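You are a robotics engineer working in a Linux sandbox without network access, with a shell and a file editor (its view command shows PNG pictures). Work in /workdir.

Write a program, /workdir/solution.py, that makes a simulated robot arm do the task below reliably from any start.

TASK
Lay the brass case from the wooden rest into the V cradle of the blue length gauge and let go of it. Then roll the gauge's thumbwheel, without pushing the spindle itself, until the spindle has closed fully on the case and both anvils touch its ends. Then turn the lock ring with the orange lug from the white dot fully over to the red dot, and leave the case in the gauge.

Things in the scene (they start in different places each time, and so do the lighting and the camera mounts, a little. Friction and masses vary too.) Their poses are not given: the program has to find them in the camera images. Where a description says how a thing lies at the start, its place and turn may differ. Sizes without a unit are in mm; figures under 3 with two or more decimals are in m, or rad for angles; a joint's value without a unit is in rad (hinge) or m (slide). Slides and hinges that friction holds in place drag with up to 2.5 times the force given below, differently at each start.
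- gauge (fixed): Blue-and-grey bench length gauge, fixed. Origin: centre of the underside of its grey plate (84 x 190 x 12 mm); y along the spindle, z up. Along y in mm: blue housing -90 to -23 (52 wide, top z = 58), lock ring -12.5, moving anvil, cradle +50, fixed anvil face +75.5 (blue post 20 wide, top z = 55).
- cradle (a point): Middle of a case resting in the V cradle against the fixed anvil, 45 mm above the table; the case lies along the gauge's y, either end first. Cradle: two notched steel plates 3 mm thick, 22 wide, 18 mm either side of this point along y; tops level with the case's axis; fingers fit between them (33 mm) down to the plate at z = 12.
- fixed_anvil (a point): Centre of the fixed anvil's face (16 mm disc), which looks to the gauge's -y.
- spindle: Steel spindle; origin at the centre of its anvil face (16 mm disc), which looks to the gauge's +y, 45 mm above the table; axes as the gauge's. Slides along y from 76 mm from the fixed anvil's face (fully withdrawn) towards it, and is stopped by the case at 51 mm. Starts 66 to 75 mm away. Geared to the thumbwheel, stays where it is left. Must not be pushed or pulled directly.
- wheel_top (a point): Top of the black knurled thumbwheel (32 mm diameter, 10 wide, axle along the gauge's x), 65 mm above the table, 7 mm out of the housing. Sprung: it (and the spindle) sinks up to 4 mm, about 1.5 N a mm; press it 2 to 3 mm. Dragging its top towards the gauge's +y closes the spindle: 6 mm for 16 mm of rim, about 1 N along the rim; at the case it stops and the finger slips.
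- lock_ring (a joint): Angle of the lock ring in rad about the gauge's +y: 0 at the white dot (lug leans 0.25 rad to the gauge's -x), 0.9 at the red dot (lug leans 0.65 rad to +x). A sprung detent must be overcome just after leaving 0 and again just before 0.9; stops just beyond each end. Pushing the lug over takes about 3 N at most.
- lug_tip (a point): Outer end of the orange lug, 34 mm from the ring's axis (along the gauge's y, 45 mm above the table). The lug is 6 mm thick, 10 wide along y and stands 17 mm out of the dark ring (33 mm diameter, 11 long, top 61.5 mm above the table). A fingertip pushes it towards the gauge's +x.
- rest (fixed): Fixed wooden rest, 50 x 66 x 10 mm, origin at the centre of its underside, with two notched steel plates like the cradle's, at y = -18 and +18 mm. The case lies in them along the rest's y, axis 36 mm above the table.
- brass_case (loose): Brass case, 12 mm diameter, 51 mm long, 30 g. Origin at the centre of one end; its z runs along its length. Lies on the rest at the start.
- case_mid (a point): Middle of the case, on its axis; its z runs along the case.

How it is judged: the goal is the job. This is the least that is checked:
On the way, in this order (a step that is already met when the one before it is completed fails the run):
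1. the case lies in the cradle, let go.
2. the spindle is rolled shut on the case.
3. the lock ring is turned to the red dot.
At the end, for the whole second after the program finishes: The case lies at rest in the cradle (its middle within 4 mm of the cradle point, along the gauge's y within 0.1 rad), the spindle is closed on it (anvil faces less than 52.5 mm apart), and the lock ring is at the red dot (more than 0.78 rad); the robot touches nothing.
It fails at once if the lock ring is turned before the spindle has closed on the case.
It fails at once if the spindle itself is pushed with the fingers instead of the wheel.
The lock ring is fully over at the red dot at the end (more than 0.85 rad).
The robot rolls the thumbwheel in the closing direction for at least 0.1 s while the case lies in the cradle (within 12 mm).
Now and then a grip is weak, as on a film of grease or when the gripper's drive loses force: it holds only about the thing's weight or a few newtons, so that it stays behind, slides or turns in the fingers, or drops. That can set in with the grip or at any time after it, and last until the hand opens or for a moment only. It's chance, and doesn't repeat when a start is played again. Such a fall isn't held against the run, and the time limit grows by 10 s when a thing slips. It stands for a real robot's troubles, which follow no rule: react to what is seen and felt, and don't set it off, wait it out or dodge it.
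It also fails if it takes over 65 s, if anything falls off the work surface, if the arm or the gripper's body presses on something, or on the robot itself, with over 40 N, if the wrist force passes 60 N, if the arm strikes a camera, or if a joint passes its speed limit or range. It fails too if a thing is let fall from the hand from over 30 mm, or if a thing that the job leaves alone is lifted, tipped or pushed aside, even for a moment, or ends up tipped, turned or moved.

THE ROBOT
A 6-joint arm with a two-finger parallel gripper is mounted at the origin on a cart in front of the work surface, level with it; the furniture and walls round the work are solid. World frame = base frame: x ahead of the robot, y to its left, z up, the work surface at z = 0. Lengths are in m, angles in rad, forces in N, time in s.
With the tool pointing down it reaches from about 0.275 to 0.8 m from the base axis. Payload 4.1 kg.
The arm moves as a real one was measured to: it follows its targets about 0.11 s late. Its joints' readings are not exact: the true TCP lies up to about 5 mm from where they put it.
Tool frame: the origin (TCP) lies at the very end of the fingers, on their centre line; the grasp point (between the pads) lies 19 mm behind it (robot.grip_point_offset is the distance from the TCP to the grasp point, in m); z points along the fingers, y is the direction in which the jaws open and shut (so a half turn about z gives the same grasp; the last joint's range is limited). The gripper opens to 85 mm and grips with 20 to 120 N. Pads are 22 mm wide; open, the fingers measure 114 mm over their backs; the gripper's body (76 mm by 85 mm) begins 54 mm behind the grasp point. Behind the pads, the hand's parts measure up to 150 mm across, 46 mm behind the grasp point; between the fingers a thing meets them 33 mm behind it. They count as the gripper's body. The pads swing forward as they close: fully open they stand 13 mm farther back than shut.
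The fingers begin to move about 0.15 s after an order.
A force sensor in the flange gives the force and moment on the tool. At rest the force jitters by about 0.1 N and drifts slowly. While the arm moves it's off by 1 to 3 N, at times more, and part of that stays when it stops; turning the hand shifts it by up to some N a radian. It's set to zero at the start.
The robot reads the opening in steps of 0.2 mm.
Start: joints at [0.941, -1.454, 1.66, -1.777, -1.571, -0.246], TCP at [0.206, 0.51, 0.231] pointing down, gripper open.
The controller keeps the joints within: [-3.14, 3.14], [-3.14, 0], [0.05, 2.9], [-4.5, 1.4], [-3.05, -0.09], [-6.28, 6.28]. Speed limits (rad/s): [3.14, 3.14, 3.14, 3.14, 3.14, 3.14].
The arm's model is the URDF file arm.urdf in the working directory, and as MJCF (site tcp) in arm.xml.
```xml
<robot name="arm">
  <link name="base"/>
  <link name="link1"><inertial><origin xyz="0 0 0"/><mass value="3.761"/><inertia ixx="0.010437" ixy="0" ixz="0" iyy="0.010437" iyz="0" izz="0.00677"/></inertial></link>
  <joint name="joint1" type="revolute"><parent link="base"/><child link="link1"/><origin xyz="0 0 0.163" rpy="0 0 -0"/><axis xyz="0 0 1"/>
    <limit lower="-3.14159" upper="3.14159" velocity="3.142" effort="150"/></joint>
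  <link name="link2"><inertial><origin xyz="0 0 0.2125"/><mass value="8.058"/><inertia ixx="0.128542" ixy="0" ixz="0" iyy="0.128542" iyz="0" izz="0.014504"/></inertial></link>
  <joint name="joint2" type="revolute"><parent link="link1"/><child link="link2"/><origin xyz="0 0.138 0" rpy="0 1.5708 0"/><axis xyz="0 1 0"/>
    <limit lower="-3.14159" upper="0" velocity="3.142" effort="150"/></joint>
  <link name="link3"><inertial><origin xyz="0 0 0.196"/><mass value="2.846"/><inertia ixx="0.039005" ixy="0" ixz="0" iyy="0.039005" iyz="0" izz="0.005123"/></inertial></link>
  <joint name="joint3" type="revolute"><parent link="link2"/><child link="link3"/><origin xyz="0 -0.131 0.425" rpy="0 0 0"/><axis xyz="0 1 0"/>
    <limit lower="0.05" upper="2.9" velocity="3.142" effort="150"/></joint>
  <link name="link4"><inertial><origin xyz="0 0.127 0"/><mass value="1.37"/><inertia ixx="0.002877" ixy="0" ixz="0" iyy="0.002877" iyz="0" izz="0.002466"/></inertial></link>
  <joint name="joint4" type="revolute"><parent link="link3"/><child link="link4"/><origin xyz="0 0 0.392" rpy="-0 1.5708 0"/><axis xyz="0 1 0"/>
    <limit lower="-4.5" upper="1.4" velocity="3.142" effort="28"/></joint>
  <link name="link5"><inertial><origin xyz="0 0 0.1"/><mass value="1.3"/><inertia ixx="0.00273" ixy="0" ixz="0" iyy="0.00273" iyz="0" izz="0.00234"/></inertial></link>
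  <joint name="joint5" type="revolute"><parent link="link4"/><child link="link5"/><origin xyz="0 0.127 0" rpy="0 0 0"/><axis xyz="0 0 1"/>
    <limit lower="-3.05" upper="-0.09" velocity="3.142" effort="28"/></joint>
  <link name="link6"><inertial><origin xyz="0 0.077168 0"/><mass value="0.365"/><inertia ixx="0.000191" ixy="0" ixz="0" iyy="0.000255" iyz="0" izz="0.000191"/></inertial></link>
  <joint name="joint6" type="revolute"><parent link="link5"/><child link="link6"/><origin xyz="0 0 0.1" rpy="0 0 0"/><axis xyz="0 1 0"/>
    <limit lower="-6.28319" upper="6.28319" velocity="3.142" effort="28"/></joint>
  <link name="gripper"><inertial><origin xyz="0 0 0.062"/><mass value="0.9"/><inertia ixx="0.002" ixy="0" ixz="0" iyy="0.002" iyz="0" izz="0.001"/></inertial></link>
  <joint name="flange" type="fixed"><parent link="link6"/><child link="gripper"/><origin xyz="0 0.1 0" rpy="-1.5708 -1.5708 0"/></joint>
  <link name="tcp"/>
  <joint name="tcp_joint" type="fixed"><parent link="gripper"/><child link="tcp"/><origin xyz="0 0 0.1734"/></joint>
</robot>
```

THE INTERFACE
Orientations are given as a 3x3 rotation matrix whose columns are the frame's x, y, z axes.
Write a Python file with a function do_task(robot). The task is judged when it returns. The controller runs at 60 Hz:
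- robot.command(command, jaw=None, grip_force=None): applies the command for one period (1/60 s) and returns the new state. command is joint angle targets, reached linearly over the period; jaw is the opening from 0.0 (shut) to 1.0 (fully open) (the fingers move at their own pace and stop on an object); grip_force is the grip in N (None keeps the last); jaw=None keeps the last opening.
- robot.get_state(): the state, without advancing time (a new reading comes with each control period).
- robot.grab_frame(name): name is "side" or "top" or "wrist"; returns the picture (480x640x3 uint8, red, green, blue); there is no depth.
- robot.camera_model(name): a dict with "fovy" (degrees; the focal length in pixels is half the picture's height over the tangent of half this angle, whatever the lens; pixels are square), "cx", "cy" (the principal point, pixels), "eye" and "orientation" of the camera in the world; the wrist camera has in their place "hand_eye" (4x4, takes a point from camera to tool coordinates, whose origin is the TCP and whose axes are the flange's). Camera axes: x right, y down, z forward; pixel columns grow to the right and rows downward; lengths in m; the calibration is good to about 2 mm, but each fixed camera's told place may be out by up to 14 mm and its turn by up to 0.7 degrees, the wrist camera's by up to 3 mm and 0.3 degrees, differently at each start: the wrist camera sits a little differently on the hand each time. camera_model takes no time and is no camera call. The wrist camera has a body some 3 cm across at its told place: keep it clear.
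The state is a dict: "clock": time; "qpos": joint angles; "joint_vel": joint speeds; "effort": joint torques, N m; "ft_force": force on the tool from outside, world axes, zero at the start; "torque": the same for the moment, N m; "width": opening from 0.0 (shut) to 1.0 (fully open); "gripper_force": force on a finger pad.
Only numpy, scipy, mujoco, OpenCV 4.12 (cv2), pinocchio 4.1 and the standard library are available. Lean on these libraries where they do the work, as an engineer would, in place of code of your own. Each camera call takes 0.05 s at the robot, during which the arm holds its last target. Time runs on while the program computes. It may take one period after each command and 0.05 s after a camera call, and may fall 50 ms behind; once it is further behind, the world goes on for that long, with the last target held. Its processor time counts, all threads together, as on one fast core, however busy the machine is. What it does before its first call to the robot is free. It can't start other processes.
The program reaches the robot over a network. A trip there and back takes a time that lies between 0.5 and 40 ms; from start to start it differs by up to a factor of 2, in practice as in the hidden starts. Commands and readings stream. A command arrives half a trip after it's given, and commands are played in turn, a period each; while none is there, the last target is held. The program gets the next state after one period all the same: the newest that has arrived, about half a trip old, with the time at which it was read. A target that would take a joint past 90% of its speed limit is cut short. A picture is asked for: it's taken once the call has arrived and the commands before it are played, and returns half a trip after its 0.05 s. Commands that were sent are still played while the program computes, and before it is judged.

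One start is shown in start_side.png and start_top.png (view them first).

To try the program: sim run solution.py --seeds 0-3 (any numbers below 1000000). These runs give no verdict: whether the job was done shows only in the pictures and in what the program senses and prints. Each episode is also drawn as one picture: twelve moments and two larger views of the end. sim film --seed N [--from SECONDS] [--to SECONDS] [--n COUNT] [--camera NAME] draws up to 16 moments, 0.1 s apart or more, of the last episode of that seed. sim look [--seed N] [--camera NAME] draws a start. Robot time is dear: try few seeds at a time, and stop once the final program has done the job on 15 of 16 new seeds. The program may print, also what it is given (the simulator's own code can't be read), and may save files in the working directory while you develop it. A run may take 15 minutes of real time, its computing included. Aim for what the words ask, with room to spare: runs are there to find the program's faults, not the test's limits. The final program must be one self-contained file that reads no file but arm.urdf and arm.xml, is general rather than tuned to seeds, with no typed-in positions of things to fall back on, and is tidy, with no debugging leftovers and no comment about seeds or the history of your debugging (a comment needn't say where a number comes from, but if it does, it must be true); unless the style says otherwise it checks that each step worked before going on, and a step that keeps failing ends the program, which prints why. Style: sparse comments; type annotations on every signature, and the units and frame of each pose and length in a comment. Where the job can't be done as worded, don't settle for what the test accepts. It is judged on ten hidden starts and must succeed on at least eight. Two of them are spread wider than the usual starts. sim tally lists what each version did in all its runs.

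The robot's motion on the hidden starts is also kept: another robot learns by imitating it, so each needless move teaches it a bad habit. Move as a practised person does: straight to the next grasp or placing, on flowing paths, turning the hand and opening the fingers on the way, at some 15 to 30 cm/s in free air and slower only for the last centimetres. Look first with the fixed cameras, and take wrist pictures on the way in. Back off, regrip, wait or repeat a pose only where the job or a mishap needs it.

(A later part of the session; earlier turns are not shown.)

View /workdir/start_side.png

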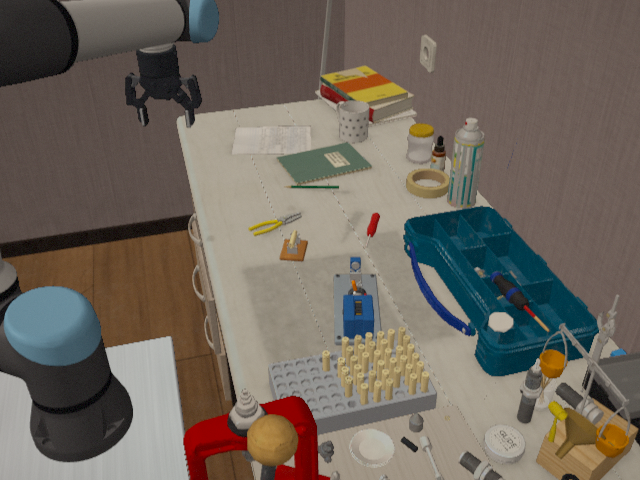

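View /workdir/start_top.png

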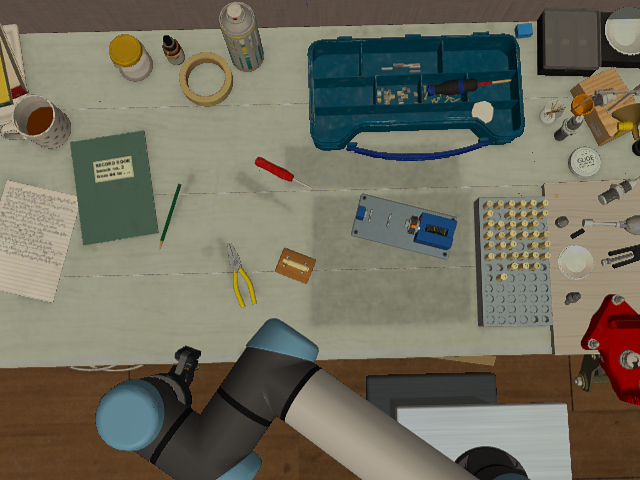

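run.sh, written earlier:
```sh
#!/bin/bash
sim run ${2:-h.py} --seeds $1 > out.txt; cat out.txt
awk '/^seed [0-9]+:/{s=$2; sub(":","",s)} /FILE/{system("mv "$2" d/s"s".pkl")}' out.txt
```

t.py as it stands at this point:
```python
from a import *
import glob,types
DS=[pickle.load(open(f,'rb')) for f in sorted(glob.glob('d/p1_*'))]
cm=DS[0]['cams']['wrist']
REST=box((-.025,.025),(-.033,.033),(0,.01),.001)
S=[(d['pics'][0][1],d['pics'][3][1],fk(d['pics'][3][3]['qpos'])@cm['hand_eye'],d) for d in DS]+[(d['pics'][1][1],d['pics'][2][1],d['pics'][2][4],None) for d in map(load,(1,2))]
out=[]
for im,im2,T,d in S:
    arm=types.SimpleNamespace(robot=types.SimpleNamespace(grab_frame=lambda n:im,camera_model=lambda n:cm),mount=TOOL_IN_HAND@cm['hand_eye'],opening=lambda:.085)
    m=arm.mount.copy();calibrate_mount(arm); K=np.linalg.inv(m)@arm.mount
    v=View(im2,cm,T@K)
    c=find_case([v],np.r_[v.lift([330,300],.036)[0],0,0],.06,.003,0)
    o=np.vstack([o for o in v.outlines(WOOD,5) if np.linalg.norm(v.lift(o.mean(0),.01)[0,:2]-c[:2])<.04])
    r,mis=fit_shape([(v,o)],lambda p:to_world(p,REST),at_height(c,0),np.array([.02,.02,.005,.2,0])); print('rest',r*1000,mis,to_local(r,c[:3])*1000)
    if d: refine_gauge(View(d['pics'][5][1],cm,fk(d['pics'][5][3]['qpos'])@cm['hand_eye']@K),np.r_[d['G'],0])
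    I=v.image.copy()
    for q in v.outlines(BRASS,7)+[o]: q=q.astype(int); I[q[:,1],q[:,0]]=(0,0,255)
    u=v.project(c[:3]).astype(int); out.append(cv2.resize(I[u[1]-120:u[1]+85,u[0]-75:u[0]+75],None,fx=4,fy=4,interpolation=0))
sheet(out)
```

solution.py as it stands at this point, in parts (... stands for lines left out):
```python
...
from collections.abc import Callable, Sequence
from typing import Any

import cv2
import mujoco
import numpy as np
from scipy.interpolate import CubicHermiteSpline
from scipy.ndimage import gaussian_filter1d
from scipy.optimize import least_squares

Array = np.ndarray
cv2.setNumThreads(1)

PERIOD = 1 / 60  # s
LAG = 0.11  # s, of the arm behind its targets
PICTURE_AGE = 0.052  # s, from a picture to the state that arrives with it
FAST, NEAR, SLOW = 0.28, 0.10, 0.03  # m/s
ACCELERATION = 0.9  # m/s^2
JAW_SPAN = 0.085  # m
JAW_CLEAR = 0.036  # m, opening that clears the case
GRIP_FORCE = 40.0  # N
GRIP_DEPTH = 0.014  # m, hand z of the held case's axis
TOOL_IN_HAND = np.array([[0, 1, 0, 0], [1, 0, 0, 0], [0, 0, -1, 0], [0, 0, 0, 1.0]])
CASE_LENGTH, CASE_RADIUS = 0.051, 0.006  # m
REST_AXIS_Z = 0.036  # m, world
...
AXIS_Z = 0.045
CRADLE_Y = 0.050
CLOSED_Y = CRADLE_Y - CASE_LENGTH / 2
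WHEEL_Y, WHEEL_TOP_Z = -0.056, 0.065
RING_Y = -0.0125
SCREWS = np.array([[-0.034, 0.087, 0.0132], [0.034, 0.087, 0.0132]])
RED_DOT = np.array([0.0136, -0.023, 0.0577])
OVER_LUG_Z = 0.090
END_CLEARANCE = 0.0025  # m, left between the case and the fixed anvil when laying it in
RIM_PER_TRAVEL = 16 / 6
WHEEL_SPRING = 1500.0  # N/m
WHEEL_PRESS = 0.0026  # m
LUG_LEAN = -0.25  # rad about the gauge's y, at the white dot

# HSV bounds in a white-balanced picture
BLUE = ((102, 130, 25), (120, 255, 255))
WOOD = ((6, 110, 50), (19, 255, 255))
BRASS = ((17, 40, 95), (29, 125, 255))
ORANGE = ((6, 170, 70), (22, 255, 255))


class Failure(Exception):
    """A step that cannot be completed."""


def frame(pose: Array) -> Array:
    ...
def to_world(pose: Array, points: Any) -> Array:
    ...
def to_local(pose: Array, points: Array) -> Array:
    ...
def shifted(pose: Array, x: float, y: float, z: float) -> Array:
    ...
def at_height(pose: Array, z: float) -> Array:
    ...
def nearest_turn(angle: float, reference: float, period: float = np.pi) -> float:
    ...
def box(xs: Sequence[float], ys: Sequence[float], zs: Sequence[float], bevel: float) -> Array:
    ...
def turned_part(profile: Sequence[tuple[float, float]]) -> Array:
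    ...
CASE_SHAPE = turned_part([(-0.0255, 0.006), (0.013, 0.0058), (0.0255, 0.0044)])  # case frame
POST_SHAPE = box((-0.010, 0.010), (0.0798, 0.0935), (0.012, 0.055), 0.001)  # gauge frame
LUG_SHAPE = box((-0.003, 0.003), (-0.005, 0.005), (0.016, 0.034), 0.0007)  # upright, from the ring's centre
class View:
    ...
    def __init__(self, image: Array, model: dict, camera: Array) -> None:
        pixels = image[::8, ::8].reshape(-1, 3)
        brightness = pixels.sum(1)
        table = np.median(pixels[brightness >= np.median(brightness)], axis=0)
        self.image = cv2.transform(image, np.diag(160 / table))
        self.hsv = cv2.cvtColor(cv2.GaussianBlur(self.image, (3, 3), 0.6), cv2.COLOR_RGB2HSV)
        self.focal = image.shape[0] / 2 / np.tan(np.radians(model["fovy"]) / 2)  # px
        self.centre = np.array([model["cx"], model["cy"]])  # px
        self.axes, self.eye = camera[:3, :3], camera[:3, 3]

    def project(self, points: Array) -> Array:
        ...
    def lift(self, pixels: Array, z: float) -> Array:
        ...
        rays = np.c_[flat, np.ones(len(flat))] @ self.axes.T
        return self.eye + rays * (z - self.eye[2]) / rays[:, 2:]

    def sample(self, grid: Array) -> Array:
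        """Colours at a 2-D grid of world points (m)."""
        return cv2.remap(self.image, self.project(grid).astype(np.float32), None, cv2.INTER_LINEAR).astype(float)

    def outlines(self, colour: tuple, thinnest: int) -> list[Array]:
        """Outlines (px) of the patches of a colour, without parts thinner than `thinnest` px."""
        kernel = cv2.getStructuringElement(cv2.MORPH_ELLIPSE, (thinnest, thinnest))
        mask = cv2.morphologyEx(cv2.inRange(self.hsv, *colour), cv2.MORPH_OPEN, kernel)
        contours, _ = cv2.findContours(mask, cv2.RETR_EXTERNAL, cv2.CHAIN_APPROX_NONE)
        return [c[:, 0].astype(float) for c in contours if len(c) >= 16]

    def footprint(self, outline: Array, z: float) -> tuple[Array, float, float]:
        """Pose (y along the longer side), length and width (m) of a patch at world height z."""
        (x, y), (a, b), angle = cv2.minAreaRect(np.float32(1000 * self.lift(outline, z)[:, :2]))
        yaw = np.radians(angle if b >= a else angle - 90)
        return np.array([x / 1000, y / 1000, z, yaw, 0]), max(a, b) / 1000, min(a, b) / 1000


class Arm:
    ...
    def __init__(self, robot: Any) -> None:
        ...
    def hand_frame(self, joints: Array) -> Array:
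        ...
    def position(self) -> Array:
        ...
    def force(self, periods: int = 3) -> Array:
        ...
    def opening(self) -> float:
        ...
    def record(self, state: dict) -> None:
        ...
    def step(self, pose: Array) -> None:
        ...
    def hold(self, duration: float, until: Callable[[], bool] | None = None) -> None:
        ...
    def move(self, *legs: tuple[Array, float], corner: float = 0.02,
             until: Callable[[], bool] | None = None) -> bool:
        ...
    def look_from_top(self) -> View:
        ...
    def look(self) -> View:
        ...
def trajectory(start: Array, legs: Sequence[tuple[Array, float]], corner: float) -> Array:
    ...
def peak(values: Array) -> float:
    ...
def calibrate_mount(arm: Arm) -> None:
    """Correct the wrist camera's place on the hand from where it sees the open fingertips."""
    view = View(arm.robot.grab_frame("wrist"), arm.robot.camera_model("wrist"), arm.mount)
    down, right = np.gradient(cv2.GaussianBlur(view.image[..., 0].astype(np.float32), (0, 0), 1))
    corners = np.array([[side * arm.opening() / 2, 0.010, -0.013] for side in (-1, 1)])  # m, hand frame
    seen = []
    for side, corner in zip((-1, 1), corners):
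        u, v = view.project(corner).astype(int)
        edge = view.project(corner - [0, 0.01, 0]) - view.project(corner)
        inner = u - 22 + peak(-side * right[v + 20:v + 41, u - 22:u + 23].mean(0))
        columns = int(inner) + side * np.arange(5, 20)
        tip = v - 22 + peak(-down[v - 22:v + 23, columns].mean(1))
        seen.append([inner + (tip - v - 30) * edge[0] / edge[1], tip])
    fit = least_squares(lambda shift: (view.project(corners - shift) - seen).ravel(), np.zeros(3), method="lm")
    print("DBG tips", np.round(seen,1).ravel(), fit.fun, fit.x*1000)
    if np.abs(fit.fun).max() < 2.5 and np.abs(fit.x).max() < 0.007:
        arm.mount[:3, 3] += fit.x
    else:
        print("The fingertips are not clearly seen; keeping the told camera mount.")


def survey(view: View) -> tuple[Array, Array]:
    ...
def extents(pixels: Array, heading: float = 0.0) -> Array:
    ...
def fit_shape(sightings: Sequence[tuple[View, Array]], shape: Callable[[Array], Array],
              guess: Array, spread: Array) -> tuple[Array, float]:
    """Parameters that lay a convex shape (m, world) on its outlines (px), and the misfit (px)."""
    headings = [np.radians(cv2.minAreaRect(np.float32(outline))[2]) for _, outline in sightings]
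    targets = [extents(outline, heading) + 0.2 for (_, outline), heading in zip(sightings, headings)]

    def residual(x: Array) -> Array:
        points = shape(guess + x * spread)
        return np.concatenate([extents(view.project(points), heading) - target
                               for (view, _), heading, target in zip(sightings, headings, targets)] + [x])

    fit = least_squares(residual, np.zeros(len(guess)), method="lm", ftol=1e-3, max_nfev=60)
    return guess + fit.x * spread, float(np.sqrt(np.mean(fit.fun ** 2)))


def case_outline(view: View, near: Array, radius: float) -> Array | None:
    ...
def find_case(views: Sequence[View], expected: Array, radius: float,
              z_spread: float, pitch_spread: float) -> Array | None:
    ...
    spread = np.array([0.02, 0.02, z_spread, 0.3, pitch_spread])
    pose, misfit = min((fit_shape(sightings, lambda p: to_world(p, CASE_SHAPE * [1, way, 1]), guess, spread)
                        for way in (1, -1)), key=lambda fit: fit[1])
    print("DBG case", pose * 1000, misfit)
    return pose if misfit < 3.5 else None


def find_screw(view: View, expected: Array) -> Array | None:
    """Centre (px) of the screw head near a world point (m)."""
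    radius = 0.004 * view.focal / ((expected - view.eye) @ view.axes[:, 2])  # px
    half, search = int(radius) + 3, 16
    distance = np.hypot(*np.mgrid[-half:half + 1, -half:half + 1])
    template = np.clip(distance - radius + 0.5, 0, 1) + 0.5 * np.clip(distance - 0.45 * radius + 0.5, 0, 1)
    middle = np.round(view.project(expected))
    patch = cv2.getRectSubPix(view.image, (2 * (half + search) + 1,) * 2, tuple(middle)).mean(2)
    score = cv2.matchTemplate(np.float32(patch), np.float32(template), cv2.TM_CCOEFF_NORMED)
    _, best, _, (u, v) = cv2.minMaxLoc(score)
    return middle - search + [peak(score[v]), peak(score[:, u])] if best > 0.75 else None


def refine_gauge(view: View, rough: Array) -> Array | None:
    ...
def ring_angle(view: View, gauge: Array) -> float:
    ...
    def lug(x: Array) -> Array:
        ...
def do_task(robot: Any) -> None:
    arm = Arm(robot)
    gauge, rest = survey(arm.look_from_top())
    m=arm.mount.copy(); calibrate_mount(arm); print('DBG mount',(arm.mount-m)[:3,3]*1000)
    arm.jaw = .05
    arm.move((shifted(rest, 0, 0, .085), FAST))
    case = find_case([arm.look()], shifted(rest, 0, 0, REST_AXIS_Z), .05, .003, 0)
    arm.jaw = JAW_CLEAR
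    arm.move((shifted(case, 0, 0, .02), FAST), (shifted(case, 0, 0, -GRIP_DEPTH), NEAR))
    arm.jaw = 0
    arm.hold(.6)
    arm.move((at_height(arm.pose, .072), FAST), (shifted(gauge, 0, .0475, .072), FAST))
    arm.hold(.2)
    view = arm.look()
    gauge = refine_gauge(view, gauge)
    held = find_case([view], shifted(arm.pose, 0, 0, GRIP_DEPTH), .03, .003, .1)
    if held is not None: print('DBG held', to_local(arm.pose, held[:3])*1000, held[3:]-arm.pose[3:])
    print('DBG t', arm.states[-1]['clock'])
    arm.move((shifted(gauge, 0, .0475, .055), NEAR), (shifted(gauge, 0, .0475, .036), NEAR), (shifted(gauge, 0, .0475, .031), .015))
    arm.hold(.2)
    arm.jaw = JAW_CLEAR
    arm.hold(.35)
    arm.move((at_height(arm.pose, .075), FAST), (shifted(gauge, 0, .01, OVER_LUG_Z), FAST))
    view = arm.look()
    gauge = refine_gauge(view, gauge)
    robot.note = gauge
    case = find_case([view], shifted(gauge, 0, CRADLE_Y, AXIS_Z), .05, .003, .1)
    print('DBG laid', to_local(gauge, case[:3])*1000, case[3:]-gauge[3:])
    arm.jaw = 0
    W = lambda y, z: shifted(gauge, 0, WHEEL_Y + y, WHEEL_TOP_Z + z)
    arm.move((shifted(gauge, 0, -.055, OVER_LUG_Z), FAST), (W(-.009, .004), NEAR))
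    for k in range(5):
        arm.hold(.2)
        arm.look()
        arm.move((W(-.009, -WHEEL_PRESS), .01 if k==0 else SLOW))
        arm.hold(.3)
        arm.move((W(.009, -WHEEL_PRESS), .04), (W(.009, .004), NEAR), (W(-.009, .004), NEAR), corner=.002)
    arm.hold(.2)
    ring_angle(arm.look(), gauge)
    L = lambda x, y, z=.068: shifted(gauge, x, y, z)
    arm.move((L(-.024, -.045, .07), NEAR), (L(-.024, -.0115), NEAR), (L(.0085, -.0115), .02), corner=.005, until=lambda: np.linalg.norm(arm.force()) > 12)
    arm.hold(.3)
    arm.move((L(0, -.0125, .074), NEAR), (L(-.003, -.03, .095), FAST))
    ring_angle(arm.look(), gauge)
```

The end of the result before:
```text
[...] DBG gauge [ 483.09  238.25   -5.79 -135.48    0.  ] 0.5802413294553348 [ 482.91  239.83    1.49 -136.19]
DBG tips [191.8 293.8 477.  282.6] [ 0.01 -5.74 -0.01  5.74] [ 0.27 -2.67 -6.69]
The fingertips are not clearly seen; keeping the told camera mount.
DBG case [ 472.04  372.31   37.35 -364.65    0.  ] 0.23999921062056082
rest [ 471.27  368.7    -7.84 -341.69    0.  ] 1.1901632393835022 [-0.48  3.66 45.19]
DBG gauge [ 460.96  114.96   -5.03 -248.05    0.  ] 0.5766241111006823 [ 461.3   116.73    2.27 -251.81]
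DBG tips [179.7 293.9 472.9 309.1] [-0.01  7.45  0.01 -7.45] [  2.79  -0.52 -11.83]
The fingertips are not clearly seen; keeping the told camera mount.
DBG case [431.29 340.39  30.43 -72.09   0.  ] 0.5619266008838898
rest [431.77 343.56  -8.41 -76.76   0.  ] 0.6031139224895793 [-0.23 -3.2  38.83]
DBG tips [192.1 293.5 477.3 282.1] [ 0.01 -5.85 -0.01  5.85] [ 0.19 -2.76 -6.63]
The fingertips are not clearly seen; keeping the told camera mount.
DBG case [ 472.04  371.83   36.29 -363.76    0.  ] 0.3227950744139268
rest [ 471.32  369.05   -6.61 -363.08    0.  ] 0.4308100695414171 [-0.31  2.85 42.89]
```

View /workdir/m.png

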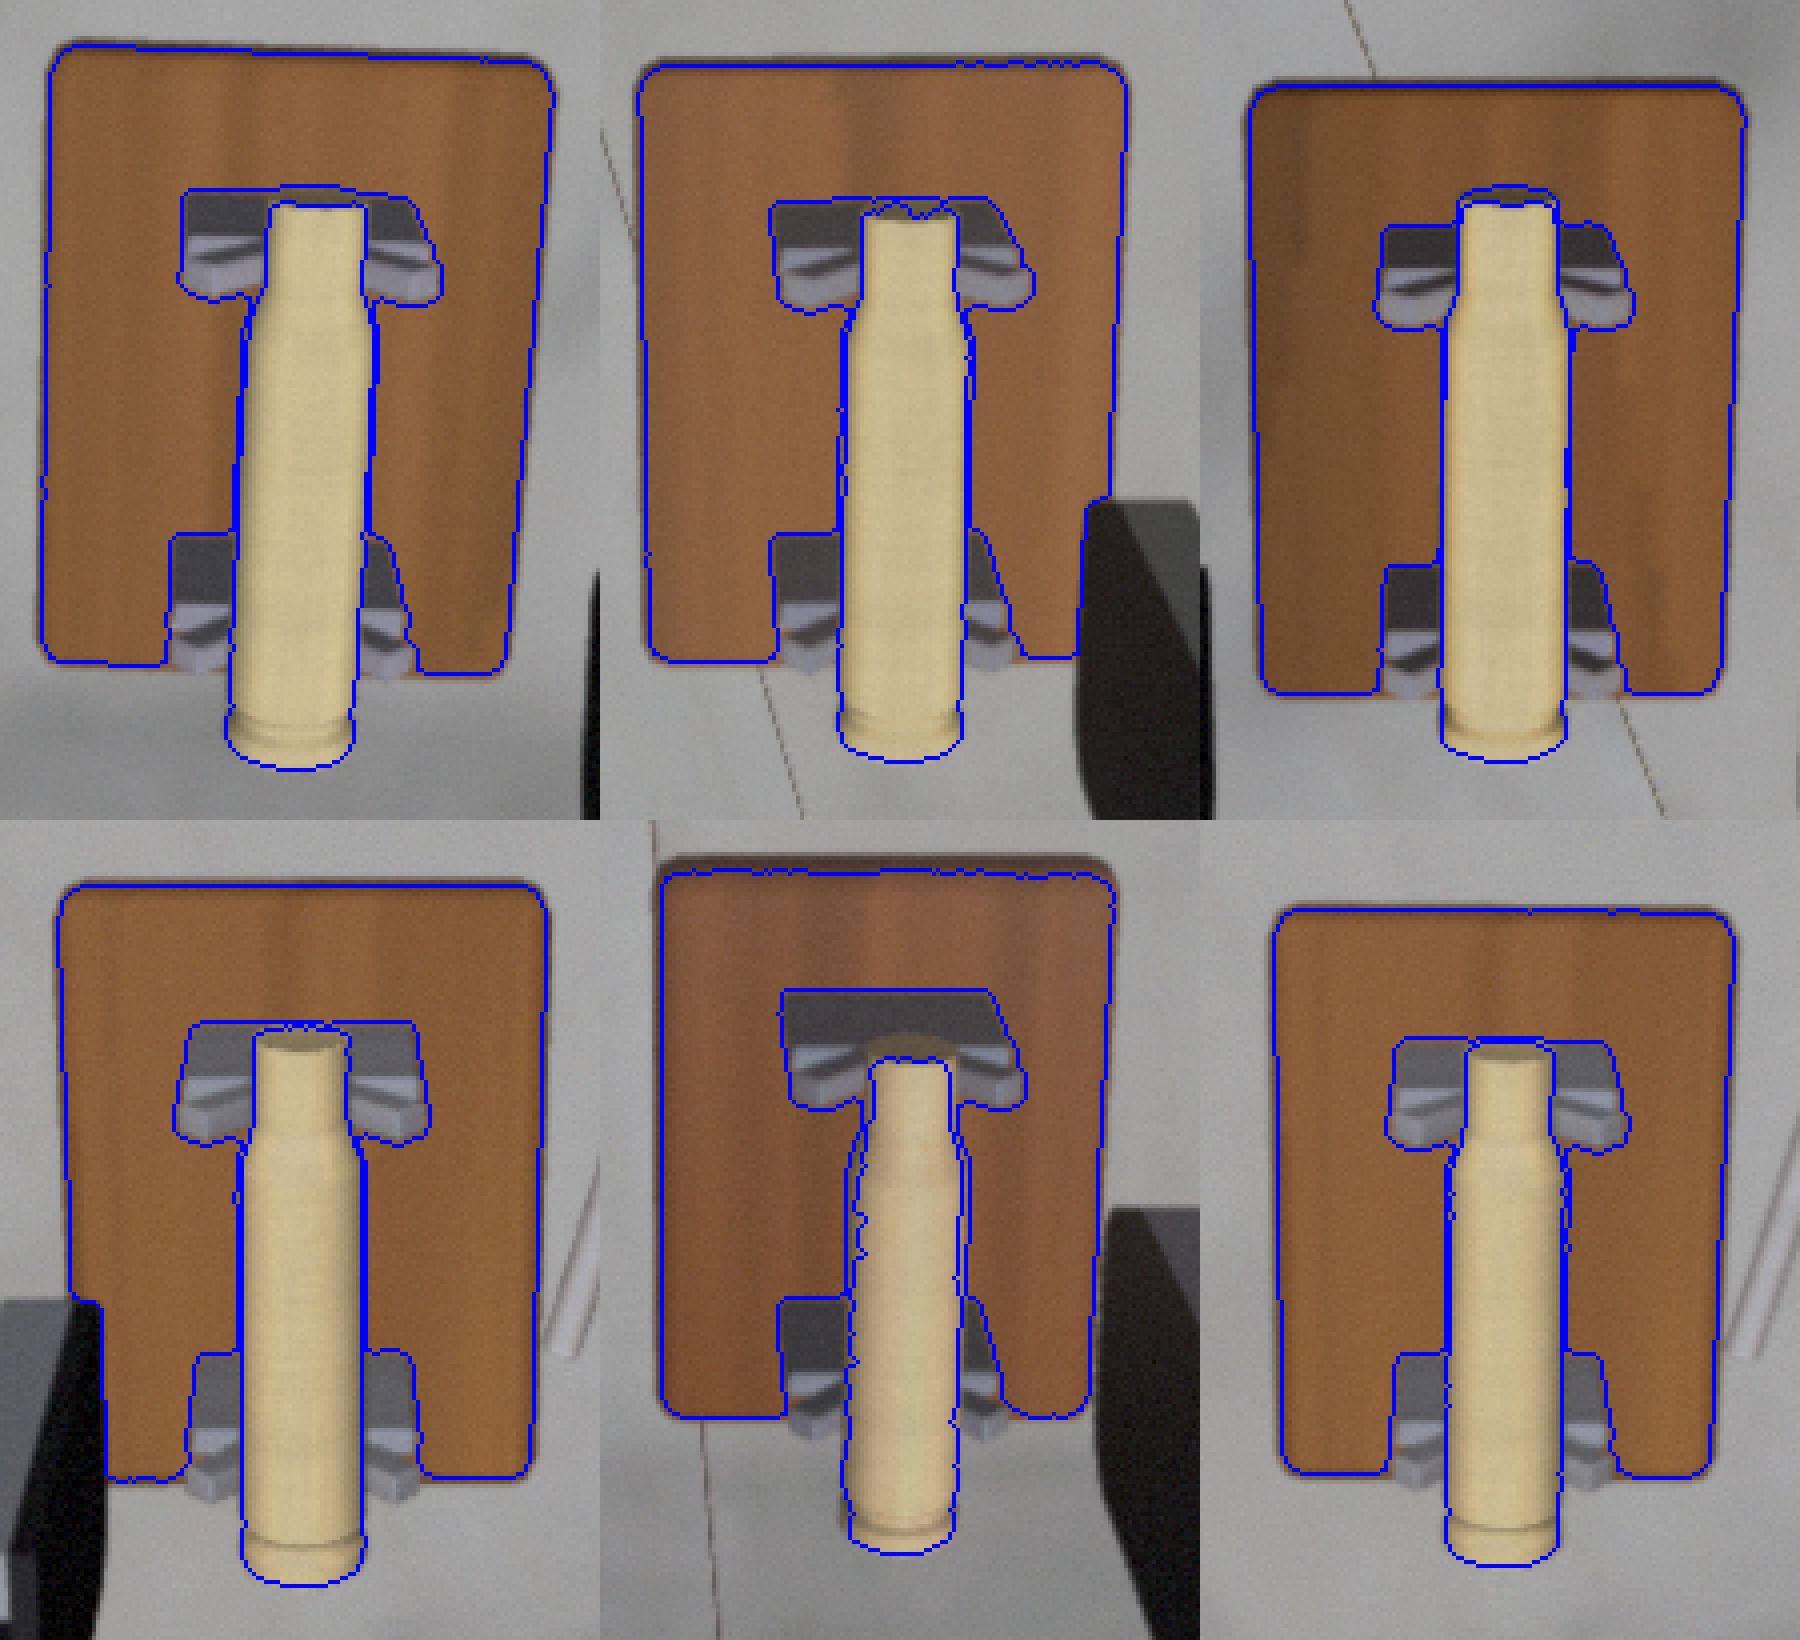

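```bash
cd /workdir; python - <<'E'
s=open('solution.py').read()
def rep(a,b):
    global s
    assert s.count(a)==1,a
    s=s.replace(a,b)
rep("0.010, -0.013]","0.010, 0.013]")
rep("np.diag(160 / table)","np.diag(160 / np.sqrt(table * table.mean()))")
rep("import gaussian_filter1d","import gaussian_filter1d, median_filter")
rep('''BLUE = ((102, 130, 25), (120, 255, 255))
WOOD = ((6, 110, 50), (19, 255, 255))
BRASS = ((17, 40, 95), (29, 125, 255))
ORANGE = ((6, 170, 70), (22, 255, 255))''','''BLUE = [((102, 120, 25), (120, 255, 255))]
WOOD = [((6, 110, 50), (19, 255, 255))]
BRASS = [((14, 40, 165), (31, 115, 255)), ((17, 40, 55), (31, 115, 165))]
ORANGE = [((6, 150, 60), (22, 255, 255))]''')
rep("colour: tuple,","colour: Sequence[tuple],")
rep("        mask = cv2.morphologyEx(cv2.inRange(self.hsv, *colour), cv2.MORPH_OPEN, kernel)\n","        mask = np.bitwise_or.reduce([cv2.inRange(self.hsv, *bounds) for bounds in colour])\n        mask = cv2.morphologyEx(mask, cv2.MORPH_OPEN, kernel)\n")
rep("    def footprint(",'''    def snap(self, outline: Array) -> Array:
        """The outline (px) moved onto the nearest sharp edge."""
        smooth = gaussian_filter1d(outline, 1.5, axis=0, mode="wrap")
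        normals = gaussian_filter1d(outline, 3, axis=0, order=1, mode="wrap")[:, ::-1] * [1, -1]
        normals /= np.linalg.norm(normals, axis=1, keepdims=True) + 1e-9
        offsets = np.arange(-3.5, 3.6, 0.25)
        across = np.float32(smooth[:, None] + offsets[:, None] * normals[:, None])
        colours = cv2.remap(self.image, across, None, cv2.INTER_LINEAR).astype(float)
        contrast = np.linalg.norm(gaussian_filter1d(colours, 3, axis=1, order=1, mode="nearest"), axis=2)
        return smooth + median_filter(offsets[contrast.argmax(1)], 5, mode="wrap")[:, None] * normals

    def footprint(''')
rep("extents(outline, heading) + 0.2 for (_, outline), heading","extents(view.snap(outline), heading) for (view, outline), heading")
rep("def find_screw(",'''def plane(pose: Array, xs: Array, ys: Array, z: float) -> Array:
    """World points (m) of a grid in the pose's frame, one row per y."""
    x, y = np.meshgrid(xs, ys)
    return to_world(pose, np.dstack([x, y, np.full_like(x, z)]))


def refine_rest(view: View, case: Array) -> Array:
    """Pose of the rest under the roughly known case; the board's width gives its height."""
    edge_z, cell = 0.009, 0.00025  # m
    rest, span = at_height(case, 0), np.arange(-0.010, 0.010, cell)

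    def edge(blue: Array) -> float:
        return span[0] + cell * peak(gaussian_filter1d(blue, 2, order=1))

    left, right = (side * (0.025 + edge(view.sample(
        plane(rest, side * (0.025 + span), np.linspace(-0.01, 0.02, 30), edge_z))[..., 2].mean(0))) for side in (-1, 1))
    beside = np.r_[-0.021:-0.015:8j, 0.015:0.021:8j]
    far = -0.033 - edge(view.sample(plane(rest, beside, -0.033 - span, edge_z))[..., 2].mean(1))
    middle = to_world(rest, [(left + right) / 2, far, edge_z])
    middle = view.eye + (middle - view.eye) * np.clip(0.050 / (right - left), 0.97, 1.03)
    return shifted(np.r_[middle, rest[3:]], 0, 0.033, -edge_z)


def read_spindle(view: View, gauge: Array) -> tuple[float, float]:
    """Gauge y (m) of the spindle's face and of the end of the case that looks at it."""
    xs, ys = np.arange(-0.016, 0.0161, 0.00025), np.arange(-0.002, 0.029, 0.0001)
    patch = cv2.GaussianBlur(view.sample(plane(gauge, xs, ys, AXIS_Z + 0.004)), (0, 0), 1.5)
    yellowness = (1 - 2 * patch[..., 2] / (patch[..., :2].sum(2) + 1))[:, np.abs(xs) < 0.003].mean(1)
    end = len(ys) - 1 - np.argmax(np.cumsum(yellowness[::-1] - 0.13))
    plate = np.median(patch[ys > 0.004][:, np.abs(xs) > 0.012], axis=(0, 1))
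    unlike = np.minimum(np.linalg.norm(patch - plate, axis=2), 30)
    steel = unlike[:, np.abs(xs) < 0.0055].mean(1)
    level = (steel[:15].mean() + np.median(unlike[:, np.abs(xs) > 0.012])) / 2
    face = np.argmax(np.cumsum(steel[:end + 1] - level))
    print("DBG spindle", round(ys[face]*1000,2), round(ys[end]*1000,2), round(steel[:15].mean()), round(level))
    return float(ys[face]), float(ys[end])


def find_screw(''')
rep('''.05, .003, 0)
''','''.05, 0, 0)
    rest = refine_rest(view, case); print('DBG rest', rest*1000)
    case = find_case([view], shifted(rest, 0, 0, REST_AXIS_Z), .05, 0, 0); print('DBG on rest', to_local(rest, case[:3])*1000)
''')
rep("    case = find_case([arm.look()], shifted(rest","    view = arm.look()\n    case = find_case([view], shifted(rest")
rep("arm.jaw = .05","arm.jaw = .06"); rep("(rest, 0, 0, .085)","(rest, 0, 0, .095)")
a=s.index("    for k in range(5):")
s=s[:a]+'''    arm.hold(.2)
    read_spindle(arm.look(), gauge)
    for press, speed in [(.0034,.04),(.0034,.02),(.0026,.02),(.004,.04),(.0034,.03)]:
        arm.move((W(-.009, -press), SLOW))
        arm.hold(.3)
        print('DBG', press, speed, arm.states[-1]['clock'], arm.force(5))
        arm.move((W(.009, -press), speed), (W(.009, .004), NEAR), corner=.001)
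        arm.hold(.05)
        read_spindle(arm.look(), gauge)
        arm.move((W(-.009, .004), NEAR))
'''
open('solution.py','w').write(s)
t=open('t.py').read()
t=t.replace(".06,.003,0)",".06,0,0); r=refine_rest(v,c); c=find_case([v],shifted(r,0,0,.036),.06,.005,.3); print('rest',r*1000,to_local(r,c[:3])*1000)")
t='\n'.join(l for l in t.split('\n') if 'o=np.vstack' not in l and 'r,mis' not in l).replace("+[o]: q=q.astype(int)",": q=np.clip(v.snap(q).round().astype(int),0,[639,479])")
open('t.py','w').write(t)
E
python t.py; ./run.sh 1-2
```

View /workdir/m.png

```text
DBG tips [177.1 332.  507.  331.6] [ 0.   -0.38 -0.    0.38] [-0.89  0.31 -4.09]
DBG case [500.3  344.26  36.   -12.09   0.  ] 0.831376620387709
DBG case [500.33 344.    35.48 -10.16  29.02] 0.65008098464865
rest [500.08 344.89  -0.43 -12.09   0.  ] [ 0.27 -0.89 35.9 ]
DBG gauge [473.5  119.7   -3.21 -31.26   0.  ] 0.4361884635733018 [472.2  120.42   0.43 -44.22]
DBG tips [177.6 322.  498.2 321.6] [ 0.   -0.34 -0.    0.34] [-0.01 -0.48  0.33]
DBG case [ 432.38  376.46   36.   -264.03    0.  ] 0.735135580350641
DBG case [ 432.35  376.19   35.5  -261.49   28.34] 0.5319157510993557
rest [ 432.35  377.01   -0.6  -264.03    0.  ] [ 0.22 -0.8  36.1 ]
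DBG gauge [ 468.51  154.34   -3.34 -259.71    0.  ] 0.3989862933434746 [ 468.9   155.22    0.59 -252.83]
DBG tips [179.  318.1 502.8 319.1] [-0.    0.34  0.   -0.34] [-0.73 -1.88 -0.72]
DBG case [ 411.87  444.24   36.   -371.15    0.  ] 0.9762268492724004
DBG case [ 411.57  442.98   32.29 -372.06  -14.01] 0.3770892473203367
rest [ 411.11  442.52   -0.6  -371.15    0.  ] [ 0.26  0.59 32.88]
DBG gauge [ 481.62  237.3    -2.65 -139.69    0.  ] 0.41579214250096075 [ 481.92  238.04    0.72 -136.06]
DBG tips [178.3 335.  501.3 335.5] [-0.    0.08  0.   -0.08] [-0.46  2.48 -1.61]
DBG case [ 472.51  374.95   36.   -361.51    0.  ] 0.32183290539404313
DBG case [ 472.31  374.46   34.54 -361.17  -46.07] 0.2520019676075793
rest [ 472.42  374.48   -0.55 -361.51    0.  ] [-0.09 -0.06 35.09]
DBG gauge [ 461.45  118.42   -2.54 -247.97    0.  ] 0.3961023427097441 [ 461.46  119.26    0.7  -251.81]
DBG tips [167.8 333.1 493.2 332.5] [ 0.   -0.46 -0.    0.46] [ 2.02  1.39 -2.41]
DBG case [432.82 346.92  36.   -73.47   0.  ] 0.33124125847489916
DBG case [432.89 346.47  35.03 -75.03 -13.84] 0.3281400176112285
rest [433.04 349.91  -1.2  -73.47   0.  ] [ 0.1  -3.44 36.24]
DBG tips [178.2 335.  501.3 335.5] [-0.   0.1  0.  -0.1] [-0.45  2.47 -1.63]
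DBG case [ 472.71  374.89   36.   -363.89    0.  ] 0.4675621550368367
DBG case [ 472.52  374.21   34.1  -365.38  -39.55] 0.46006372407705415
rest [ 472.53  374.33   -0.97 -363.89    0.  ] [ 0.03 -0.11 35.07]
seed 1: stopped at 4.29 s: the program stopped with an error, or used up its computing time (4.29 s)
  peaks (forces smoothed over 0.04 s; joint_speed as a share of its limit): {'wrist_N': 1.97, 'joint_speed': 0.38}
  printed:
    Traceback (most recent call last):
      File "/workdir/h.py", line 16, in do_task
        try: solution.do_task(r)
             ~~~~~~~~~~~~~~~~^^^
      File "/workdir/solution.py", line 489, in do_task
        arm.move((shifted(gauge, 0, .0475, .055), NEAR), (shifted(gauge, 0, .0475, .036), NEAR), (shifted(gauge, 0, .0475, .031), .015))
                  ~~~~~~~^^^^^^^^^^^^^^^^^^^^^^^
      File "/workdir/solution.py", line 86, in shifted
        return np.r_[to_world(pose, [x, y, z]), pose[3:]]
                     ~~~~~~~~^^^^^^^^^^^^^^^^^
      File "/workdir/solution.py", line 75, in to_world
        transform = frame(pose)
      File "/workdir/solution.py", line 66, in frame
        cy, sy, cp, sp = np.cos(pose[3]), np.sin(pose[3]), np.cos(pose[4]), np.sin(pose[4])
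                                ~~~~^^^
    TypeError: 'NoneType' object is not subscriptable
    DBG tips [167.8 333.1 493.2 332.5] [ 0.    -0.461 -0.     0.461] [ 2.021  1.411 -2.356]
    DBG mount [ 2.021  1.411 -2.356]
    DBG case [433.017 345.736  36.    -85.616   0.   ] 1.6271059101761634
    DBG rest [433.052 350.073  -0.931 -85.616   0.   ]
    DBG case [433.086 345.293  35.069 -85.853   0.   ] 1.4314468855457947
    DBG on rest [ 0.443 -4.759 36.   ]
    DBG case [438.444 221.926  86.707 279.672   2.112] 0.5597691825272804
    DBG held [ 0.125  1.412 14.707] [0.011 0.002]
    DBG t 4.275
    FILE d/r_8852.pkl
seed 2: ran (18.32 s)
  peaks (forces smoothed over 0.04 s; joint_speed as a share of its limit): {'wrist_N': 37.15, 'joint_speed': 0.22}
  printed:
    DBG tips [178.2 335.  501.3 335.5] [-0.     0.099  0.    -0.099] [-0.451  2.49  -1.582]
    DBG mount [-0.451  2.49  -1.582]
    DBG case [ 472.532  374.925   36.    -359.015    0.   ] 0.7302732069893002
    DBG rest [ 472.569  374.354   -0.982 -359.015    0.   ]
    DBG case [ 472.423  374.554   35.018 -359.162    0.   ] 0.7092524024809532
    DBG on rest [-0.207  0.136 36.   ]
    DBG gauge [ 461.543  118.332   -2.613 -246.373    0.   ] 0.4135137183826002 [ 461.457  119.304    0.738 -252.097]
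    DBG case [ 483.067  171.464   86.255 -249.847  -25.462] 0.4688921362102719
    DBG held [ 0.19   0.206 14.255] [ 0.    -0.025]
    DBG t 4.65
    DBG gauge [ 460.998  119.127   -2.611 -255.352    0.   ] 0.482770712826778 [ 461.382  119.195    0.537 -251.76 ]
    DBG case [ 473.294  165.526   43.839 -251.118  103.825] 0.9107632337635057
    DBG laid [-0.006 47.838 43.302] [0.001 0.104]
    DBG spindle 5.0 23.0 26 14
    DBG 0.0034 0.04 8.25 [-0.906 -0.78  11.306]
    DBG spindle 3.1 23.6 28 15
    DBG 0.0034 0.02 9.9167 [-0.09  -0.676  5.92 ]
    DBG spindle 1.8 23.6 28 15
    DBG 0.0026 0.02 11.9833 [ 0.003 -0.3    5.504]
    DBG spindle 5.0 23.6 26 14
    DBG 0.004 0.04 14.1 [-6.482 -3.084 35.927]
    DBG spindle 1.8 23.7 27 14
    DBG 0.0034 0.03 15.7667 [1.903 1.514 3.809]
    DBG spindle 1.8 23.6 27 14
    FILE d/r_91176.pkl
seed 1 drawn, picture: /workdir/pics/film_11_1.png
seed 2 drawn, picture: /workdir/pics/film_11_2.png
2 run
```

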